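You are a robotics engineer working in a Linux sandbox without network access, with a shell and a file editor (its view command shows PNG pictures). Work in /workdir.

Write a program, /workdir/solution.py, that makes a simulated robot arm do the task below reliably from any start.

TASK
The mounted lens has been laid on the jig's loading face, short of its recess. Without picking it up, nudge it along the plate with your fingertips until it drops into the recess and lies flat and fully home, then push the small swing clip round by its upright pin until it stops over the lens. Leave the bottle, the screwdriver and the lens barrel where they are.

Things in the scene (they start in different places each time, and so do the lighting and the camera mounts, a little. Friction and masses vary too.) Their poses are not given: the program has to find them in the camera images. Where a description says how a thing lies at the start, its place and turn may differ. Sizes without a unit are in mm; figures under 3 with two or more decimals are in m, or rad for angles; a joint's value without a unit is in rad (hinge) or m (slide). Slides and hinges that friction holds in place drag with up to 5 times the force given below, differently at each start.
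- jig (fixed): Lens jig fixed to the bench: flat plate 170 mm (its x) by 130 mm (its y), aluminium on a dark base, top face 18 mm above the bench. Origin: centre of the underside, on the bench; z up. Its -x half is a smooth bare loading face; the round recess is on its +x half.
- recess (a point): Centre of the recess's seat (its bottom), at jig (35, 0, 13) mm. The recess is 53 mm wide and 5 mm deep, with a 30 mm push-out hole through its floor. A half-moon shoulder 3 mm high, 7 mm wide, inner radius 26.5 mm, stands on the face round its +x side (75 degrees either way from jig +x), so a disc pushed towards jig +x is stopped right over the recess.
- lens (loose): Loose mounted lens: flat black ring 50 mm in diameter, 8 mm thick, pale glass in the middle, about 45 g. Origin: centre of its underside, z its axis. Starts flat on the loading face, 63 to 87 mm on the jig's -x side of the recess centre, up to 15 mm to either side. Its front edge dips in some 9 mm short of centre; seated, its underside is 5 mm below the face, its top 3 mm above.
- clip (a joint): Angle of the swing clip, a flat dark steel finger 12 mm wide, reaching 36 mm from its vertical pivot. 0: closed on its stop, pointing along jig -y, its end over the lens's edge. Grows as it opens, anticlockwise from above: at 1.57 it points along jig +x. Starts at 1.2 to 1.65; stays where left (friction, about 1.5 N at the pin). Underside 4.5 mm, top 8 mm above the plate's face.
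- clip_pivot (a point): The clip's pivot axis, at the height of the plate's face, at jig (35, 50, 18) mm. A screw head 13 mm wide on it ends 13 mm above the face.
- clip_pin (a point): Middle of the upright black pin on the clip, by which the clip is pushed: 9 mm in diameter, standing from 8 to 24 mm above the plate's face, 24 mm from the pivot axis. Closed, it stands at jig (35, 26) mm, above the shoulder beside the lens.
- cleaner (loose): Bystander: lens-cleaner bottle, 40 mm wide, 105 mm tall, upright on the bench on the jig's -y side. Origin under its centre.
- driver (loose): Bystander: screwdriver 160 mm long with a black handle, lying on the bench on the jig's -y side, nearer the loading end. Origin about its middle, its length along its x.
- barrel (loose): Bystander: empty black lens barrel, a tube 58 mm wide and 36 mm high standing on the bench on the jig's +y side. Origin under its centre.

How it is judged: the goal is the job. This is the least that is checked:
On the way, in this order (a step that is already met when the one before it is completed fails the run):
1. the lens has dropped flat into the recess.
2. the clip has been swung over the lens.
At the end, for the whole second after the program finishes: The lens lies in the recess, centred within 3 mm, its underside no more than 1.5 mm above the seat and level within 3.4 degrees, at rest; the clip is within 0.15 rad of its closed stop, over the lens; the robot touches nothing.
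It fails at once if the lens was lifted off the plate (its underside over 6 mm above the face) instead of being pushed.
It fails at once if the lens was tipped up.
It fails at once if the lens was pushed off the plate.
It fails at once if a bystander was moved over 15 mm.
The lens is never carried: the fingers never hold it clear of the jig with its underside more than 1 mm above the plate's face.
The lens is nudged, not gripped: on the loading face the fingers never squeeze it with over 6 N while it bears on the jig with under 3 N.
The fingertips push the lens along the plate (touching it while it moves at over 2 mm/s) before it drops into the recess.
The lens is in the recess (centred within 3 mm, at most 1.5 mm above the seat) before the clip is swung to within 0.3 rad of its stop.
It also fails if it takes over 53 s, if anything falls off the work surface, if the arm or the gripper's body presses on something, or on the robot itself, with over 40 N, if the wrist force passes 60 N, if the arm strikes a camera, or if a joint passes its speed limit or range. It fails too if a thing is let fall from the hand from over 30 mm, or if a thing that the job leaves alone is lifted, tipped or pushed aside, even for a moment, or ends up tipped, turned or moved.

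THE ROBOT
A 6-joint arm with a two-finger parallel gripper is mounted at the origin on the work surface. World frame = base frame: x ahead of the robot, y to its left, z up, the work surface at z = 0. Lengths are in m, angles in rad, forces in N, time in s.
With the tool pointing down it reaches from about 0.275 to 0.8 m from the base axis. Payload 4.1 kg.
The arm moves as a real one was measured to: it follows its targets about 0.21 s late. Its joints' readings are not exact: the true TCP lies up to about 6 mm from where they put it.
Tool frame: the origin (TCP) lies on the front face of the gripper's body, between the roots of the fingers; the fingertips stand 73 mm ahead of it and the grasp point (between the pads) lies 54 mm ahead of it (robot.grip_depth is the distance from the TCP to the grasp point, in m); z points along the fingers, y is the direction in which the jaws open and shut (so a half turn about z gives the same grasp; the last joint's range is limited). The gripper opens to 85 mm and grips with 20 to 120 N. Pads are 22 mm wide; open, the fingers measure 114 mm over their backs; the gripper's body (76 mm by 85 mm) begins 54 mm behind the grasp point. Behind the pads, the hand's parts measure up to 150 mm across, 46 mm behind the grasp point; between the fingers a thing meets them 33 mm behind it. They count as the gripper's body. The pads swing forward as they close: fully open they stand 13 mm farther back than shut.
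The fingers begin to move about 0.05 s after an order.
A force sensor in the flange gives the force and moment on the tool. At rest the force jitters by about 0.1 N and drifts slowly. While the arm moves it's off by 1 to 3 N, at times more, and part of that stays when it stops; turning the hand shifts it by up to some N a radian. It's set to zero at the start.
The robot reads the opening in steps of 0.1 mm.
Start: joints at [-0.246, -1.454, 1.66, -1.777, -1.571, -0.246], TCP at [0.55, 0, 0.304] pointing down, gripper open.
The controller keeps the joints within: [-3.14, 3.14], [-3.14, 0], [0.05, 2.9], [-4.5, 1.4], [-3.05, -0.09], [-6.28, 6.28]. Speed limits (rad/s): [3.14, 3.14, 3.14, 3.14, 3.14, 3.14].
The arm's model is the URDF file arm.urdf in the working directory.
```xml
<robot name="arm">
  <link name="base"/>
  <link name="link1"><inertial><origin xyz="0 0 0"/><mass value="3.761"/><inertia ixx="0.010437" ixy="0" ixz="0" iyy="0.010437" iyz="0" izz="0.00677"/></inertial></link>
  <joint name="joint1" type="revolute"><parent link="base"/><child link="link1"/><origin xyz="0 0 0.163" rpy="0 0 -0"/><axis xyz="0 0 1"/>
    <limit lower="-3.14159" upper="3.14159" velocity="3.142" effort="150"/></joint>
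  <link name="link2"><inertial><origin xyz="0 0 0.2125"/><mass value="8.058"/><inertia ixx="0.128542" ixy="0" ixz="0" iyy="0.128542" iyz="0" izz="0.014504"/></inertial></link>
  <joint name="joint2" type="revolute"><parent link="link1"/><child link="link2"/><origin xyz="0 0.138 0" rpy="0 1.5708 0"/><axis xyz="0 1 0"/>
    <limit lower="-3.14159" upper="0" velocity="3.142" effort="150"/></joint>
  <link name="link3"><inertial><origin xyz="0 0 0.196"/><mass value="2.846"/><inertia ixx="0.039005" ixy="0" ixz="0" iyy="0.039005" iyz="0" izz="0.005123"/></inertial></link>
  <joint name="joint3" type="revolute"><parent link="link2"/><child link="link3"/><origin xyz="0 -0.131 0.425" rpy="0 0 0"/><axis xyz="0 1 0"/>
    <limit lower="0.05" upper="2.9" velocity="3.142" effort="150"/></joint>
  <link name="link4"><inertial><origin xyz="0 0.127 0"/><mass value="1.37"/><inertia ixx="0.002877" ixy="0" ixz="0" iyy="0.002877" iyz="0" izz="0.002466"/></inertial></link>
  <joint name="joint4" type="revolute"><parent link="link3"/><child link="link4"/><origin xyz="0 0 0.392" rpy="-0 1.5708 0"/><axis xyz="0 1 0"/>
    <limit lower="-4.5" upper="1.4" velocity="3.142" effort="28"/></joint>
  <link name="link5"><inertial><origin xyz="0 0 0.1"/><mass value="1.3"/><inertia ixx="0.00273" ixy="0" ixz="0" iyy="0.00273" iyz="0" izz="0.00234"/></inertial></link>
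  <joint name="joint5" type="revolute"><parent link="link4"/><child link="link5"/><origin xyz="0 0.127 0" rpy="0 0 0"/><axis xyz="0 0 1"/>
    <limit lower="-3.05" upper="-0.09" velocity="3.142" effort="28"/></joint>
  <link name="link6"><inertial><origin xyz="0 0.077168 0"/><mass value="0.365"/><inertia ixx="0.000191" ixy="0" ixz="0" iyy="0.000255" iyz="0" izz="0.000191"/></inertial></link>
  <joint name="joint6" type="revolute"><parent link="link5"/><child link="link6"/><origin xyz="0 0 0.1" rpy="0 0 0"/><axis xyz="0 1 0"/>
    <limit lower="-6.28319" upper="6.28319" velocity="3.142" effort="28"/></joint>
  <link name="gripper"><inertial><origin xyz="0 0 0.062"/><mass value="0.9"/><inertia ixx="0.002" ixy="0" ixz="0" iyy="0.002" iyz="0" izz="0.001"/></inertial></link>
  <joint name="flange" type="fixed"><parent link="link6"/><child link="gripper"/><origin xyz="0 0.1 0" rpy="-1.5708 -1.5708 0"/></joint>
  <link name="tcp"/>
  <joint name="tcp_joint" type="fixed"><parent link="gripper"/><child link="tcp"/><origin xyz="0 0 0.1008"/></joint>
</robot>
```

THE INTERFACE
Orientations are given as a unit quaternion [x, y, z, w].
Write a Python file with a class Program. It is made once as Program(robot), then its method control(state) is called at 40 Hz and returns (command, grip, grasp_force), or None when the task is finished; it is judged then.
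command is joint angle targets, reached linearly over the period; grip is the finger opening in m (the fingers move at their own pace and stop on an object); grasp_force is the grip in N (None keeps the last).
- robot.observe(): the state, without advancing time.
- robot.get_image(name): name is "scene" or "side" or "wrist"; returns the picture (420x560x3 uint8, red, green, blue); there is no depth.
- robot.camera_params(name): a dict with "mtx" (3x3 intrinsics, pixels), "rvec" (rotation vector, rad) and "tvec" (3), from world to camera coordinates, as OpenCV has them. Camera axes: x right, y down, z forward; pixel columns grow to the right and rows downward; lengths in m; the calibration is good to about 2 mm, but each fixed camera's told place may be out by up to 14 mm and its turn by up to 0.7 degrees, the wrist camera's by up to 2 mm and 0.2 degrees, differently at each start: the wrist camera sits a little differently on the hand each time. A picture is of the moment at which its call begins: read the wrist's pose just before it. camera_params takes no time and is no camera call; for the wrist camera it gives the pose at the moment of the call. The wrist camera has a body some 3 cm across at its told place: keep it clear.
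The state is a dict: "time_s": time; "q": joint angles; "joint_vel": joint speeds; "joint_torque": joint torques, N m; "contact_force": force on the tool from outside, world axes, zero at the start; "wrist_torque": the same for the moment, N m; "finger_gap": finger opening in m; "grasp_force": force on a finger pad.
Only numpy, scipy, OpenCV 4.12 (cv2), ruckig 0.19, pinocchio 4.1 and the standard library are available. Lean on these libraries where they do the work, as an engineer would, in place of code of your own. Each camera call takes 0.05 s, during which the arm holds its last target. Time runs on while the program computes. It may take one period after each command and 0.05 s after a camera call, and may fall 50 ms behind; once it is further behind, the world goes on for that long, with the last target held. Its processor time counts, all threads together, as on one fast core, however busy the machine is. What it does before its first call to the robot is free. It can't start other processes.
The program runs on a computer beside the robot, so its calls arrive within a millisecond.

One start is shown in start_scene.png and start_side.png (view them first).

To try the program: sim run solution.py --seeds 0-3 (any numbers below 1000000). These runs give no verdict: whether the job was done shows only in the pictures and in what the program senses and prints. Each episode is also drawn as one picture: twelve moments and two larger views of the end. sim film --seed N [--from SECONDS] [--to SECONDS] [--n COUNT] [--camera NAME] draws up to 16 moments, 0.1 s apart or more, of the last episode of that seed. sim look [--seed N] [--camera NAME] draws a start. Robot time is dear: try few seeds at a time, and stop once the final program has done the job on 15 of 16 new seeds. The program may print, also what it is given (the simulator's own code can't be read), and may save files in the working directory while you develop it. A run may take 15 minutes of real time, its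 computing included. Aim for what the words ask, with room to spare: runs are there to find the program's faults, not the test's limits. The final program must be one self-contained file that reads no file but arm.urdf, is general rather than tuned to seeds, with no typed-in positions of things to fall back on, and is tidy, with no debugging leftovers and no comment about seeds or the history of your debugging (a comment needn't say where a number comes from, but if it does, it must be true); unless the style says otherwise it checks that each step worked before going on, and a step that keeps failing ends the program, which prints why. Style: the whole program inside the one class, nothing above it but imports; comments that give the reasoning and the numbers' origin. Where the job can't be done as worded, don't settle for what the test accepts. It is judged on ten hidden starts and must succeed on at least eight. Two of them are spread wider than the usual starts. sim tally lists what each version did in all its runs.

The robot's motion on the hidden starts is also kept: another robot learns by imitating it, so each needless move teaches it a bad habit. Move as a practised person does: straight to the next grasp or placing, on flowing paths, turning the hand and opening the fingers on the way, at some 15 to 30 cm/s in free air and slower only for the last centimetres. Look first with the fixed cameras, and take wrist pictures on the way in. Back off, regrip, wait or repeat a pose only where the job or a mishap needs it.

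View /workdir/start_scene.png

View /workdir/start_side.png

```bash
cd /workdir; ls -la; sim --help; sim run --help; sim look --help; sim film --help; nproc; python -V
```

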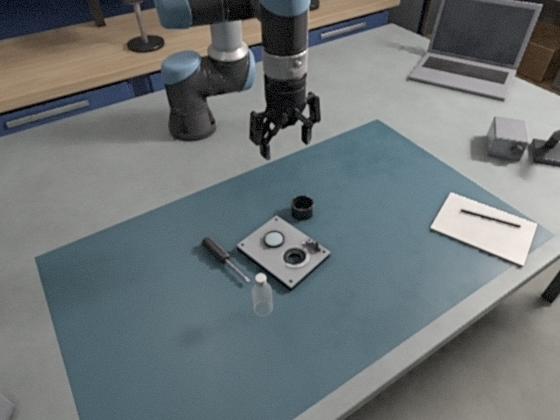

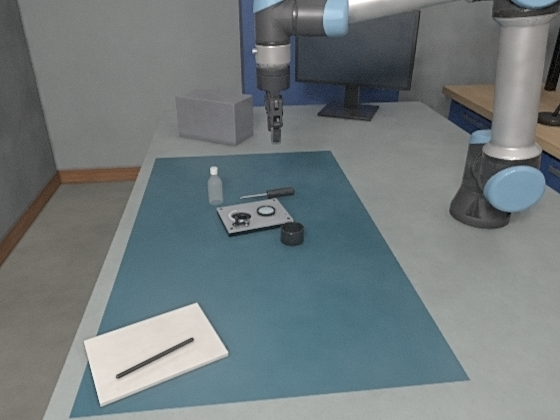

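```text
total 644
drwxr-xr-x  3 agent agent   4096 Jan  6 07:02 .
drwxr-xr-x 23 root  root    4096 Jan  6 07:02 ..
-rw-r--r--  1 agent agent   2853 Jan  1  1970 arm.urdf
drwxr-xr-x  2 agent agent   4096 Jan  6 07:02 pics
-rw-r--r--  1 agent agent 336870 Jan  1  1970 start_scene.png
-rw-r--r--  1 agent agent 300264 Jan  1  1970 start_side.png
usage: sim [-h] {run,look,film,tally} ...

positional arguments:
  {run,look,film,tally}

options:
  -h, --help            show this help message and exit
usage: sim run [-h] [--seeds SEEDS] [--film] program

positional arguments:
  program

options:
  -h, --help     show this help message and exit
  --seeds SEEDS
  --film
usage: sim look [-h] [--seed SEED] [--camera CAMERA]

options:
  -h, --help       show this help message and exit
  --seed SEED
  --camera CAMERA
usage: sim film [-h] [--seed SEED] [--from START] [--to STOP] [--n N]
                [--camera CAMERA]

options:
  -h, --help       show this help message and exit
  --seed SEED
  --from START
  --to STOP
  --n N
  --camera CAMERA
4
Python 3.13.15
```

```bash
cd /workdir; ls pics; for s in 1 2 3 4 5 6; do sim look --seed $s; done; sim look --seed 1 --camera wrist; ls pics; sim tally
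```

```text
picture: /workdir/pics/look_1.png
picture: /workdir/pics/look_2.png
picture: /workdir/pics/look_3.png
picture: /workdir/pics/look_4.png
picture: /workdir/pics/look_5.png
picture: /workdir/pics/look_6.png
picture: /workdir/pics/look_7.png
look_1.png
look_2.png
look_3.png
look_4.png
look_5.png
look_6.png
look_7.png
no runs yet
```

```bash
cd /workdir; python -c "
import cv2,numpy as np
I=[cv2.imread(f'pics/look_{i}.png') for i in range(1,8)]
print([i.shape for i in I])
cv2.imwrite('/tmp/m.png',np.vstack([np.hstack(I[0:3]),np.hstack(I[3:6])]))
"
```

View /tmp/m.png

View /workdir/pics/look_7.png

```text
[(420, 560, 3), (420, 560, 3), (420, 560, 3), (420, 560, 3), (420, 560, 3), (420, 560, 3), (420, 560, 3)]
```

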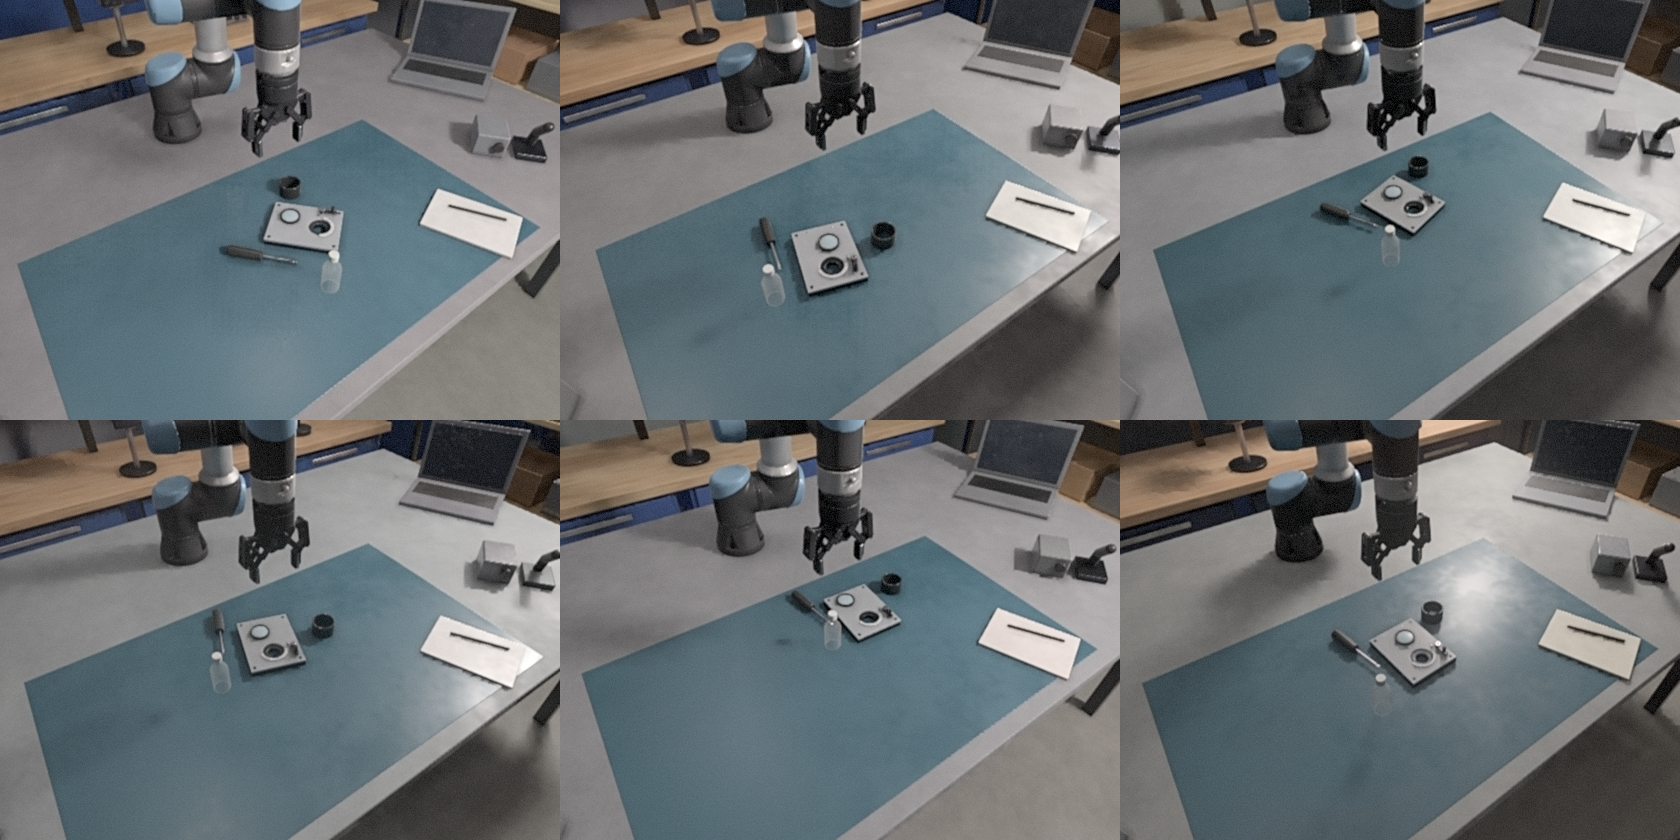

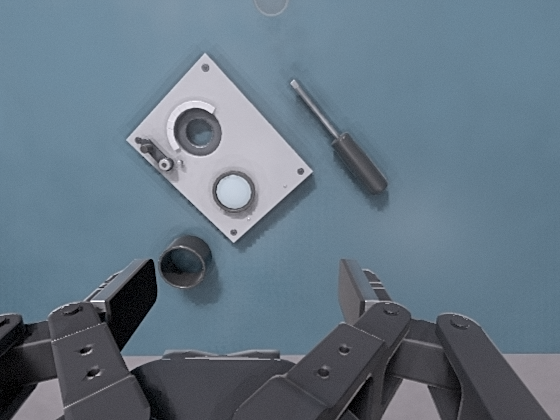

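```bash
cd /workdir; mkdir -p dev data; cat > dev/cap.py <<'E'
import numpy as np, pickle, time
class Program:
    def __init__(s, robot):
        s.r=robot
    def control(s, st):
        d={'st':st}
        for n in ('scene','side','wrist'):
            d[n]=(s.r.camera_params(n), s.r.get_image(n))
        pickle.dump(d,open(f'data/cap_{time.time_ns()}.pkl','wb'))
        print(st); print({n:d[n][0] for n in ('scene','side','wrist')}); print([a for a in dir(s.r) if a[0]!='_'])
        return None
E
sim run dev/cap.py --seeds 1-2; ls data; cat arm.urdf | head -5
```

```text
seed 1: ran (1.45 s)
  peaks (forces smoothed over 0.04 s; joint_speed as a share of its limit): {'wrist_N': 0.01, 'joint_speed': 0.0}
  printed:
    {'time_s': 0.0, 'q': array([-0.246096, -1.4535  ,  1.659996, -1.777296, -1.5708  , -0.246096]), 'joint_vel': array([-0.00029688,  0.00042088, -0.00181039,  0.00023927,  0.00242321,
            0.00144173]), 'joint_torque': array([ 3.82301740e-03, -2.81342625e+01, -2.26316466e+01, -2.50172180e+00,
            9.18911792e-03,  4.04390829e-03]), 'contact_force': array([0., 0., 0.]), 'wrist_torque': array([0.00565097, 0.00376709, 0.00212935]), 'grasp_force': 0.0, 'finger_gap': 0.085386}
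    {'scene': {'mtx': array([[409.07423093,   0.        , 285.61067588],
           [  0.        , 409.07423093, 215.81815786],
           [  0.        ,   0.        ,   1.        ]]), 'rvec': array([ 2.11750991,  1.0837328 , -0.44951446]), 'tvec': array([-0.34300116, -0.27835299,  1.29587061])}, 'side': {'mtx': array([[461.81841062,   0.        , 276.70301326],
           [  0.        , 461.81841062, 200.05235376],
           [  0.        ,   0.        ,   1.        ]]), 'rvec': array([ 0.17567349,  2.64258419, -1.59788683]), 'tvec': array([5.57880234e-01, 8.44457504e-04, 1.23896207e+00])}, 'wrist': {'mtx': array([[305.7519563 ,   0.        , 280.85226123],
           [  0.        , 305.7519563 , 208.27144361],
           [  0.        ,   0.        ,   1.        ]]), 'rvec': array([-2.0740193 ,  2.07552147,  0.28553942]), 'tvec': array([-0.01382283,  0.49336241,  0.52796193])}}
    ['Unreachable', 'camera_params', 'get_image', 'grip_depth', 'observe']
seed 2: ran (1.45 s)
  peaks (forces smoothed over 0.04 s; joint_speed as a share of its limit): {'wrist_N': 0.01, 'joint_speed': 0.0}
  printed:
    {'time_s': 0.0, 'q': array([-0.246096, -1.4535  ,  1.659996, -1.777296, -1.5708  , -0.246096]), 'joint_vel': array([-0.00055753, -0.00088408,  0.00130355,  0.00108037,  0.00141046,
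           -0.00191884]), 'joint_torque': array([ 2.90124510e-03, -2.81380725e+01, -2.26339548e+01, -2.50244985e+00,
            4.80504339e-03, -3.09460699e-03]), 'contact_force': array([0., 0., 0.]), 'wrist_torque': array([-8.67487376e-05,  8.20961882e-04,  6.19081980e-04]), 'grasp_force': 0.0, 'finger_gap': 0.085386}
    {'scene': {'mtx': array([[409.07423093,   0.        , 285.61067588],
           [  0.        , 409.07423093, 215.81815786],
           [  0.        ,   0.        ,   1.        ]]), 'rvec': array([ 2.13930742,  1.13574694, -0.47585948]), 'tvec': array([-0.31522109, -0.30390713,  1.30997991])}, 'side': {'mtx': array([[461.81841062,   0.        , 276.70301326],
           [  0.        , 461.81841062, 200.05235376],
           [  0.        ,   0.        ,   1.        ]]), 'rvec': array([ 0.11168635,  2.66473915, -1.5787018 ]), 'tvec': array([0.5878709 , 0.01475782, 1.24270311])}, 'wrist': {'mtx': array([[305.7519563 ,   0.        , 280.85226123],
           [  0.        , 305.7519563 , 208.27144361],
           [  0.        ,   0.        ,   1.        ]]), 'rvec': array([-2.0740193 ,  2.07552147,  0.28553942]), 'tvec': array([-0.01382671,  0.49336169,  0.52796356])}}
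    ['Unreachable', 'camera_params', 'get_image', 'grip_depth', 'observe']
2 run
cap_1799219017614433130.pkl
cap_1799219017721815319.pkl
<robot name="arm">
  <link name="base"/>
  <link name="link1"><inertial><origin xyz="0 0 0"/><mass value="3.761"/><inertia ixx="0.010437" ixy="0" ixz="0" iyy="0.010437" iyz="0" izz="0.00677"/></inertial></link>
  <joint name="joint1" type="revolute"><parent link="base"/><child link="link1"/><origin xyz="0 0 0.163" rpy="0 0 -0"/><axis xyz="0 0 1"/>
    <limit lower="-3.14159" upper="3.14159" velocity="3.142" effort="150"/></joint>
```

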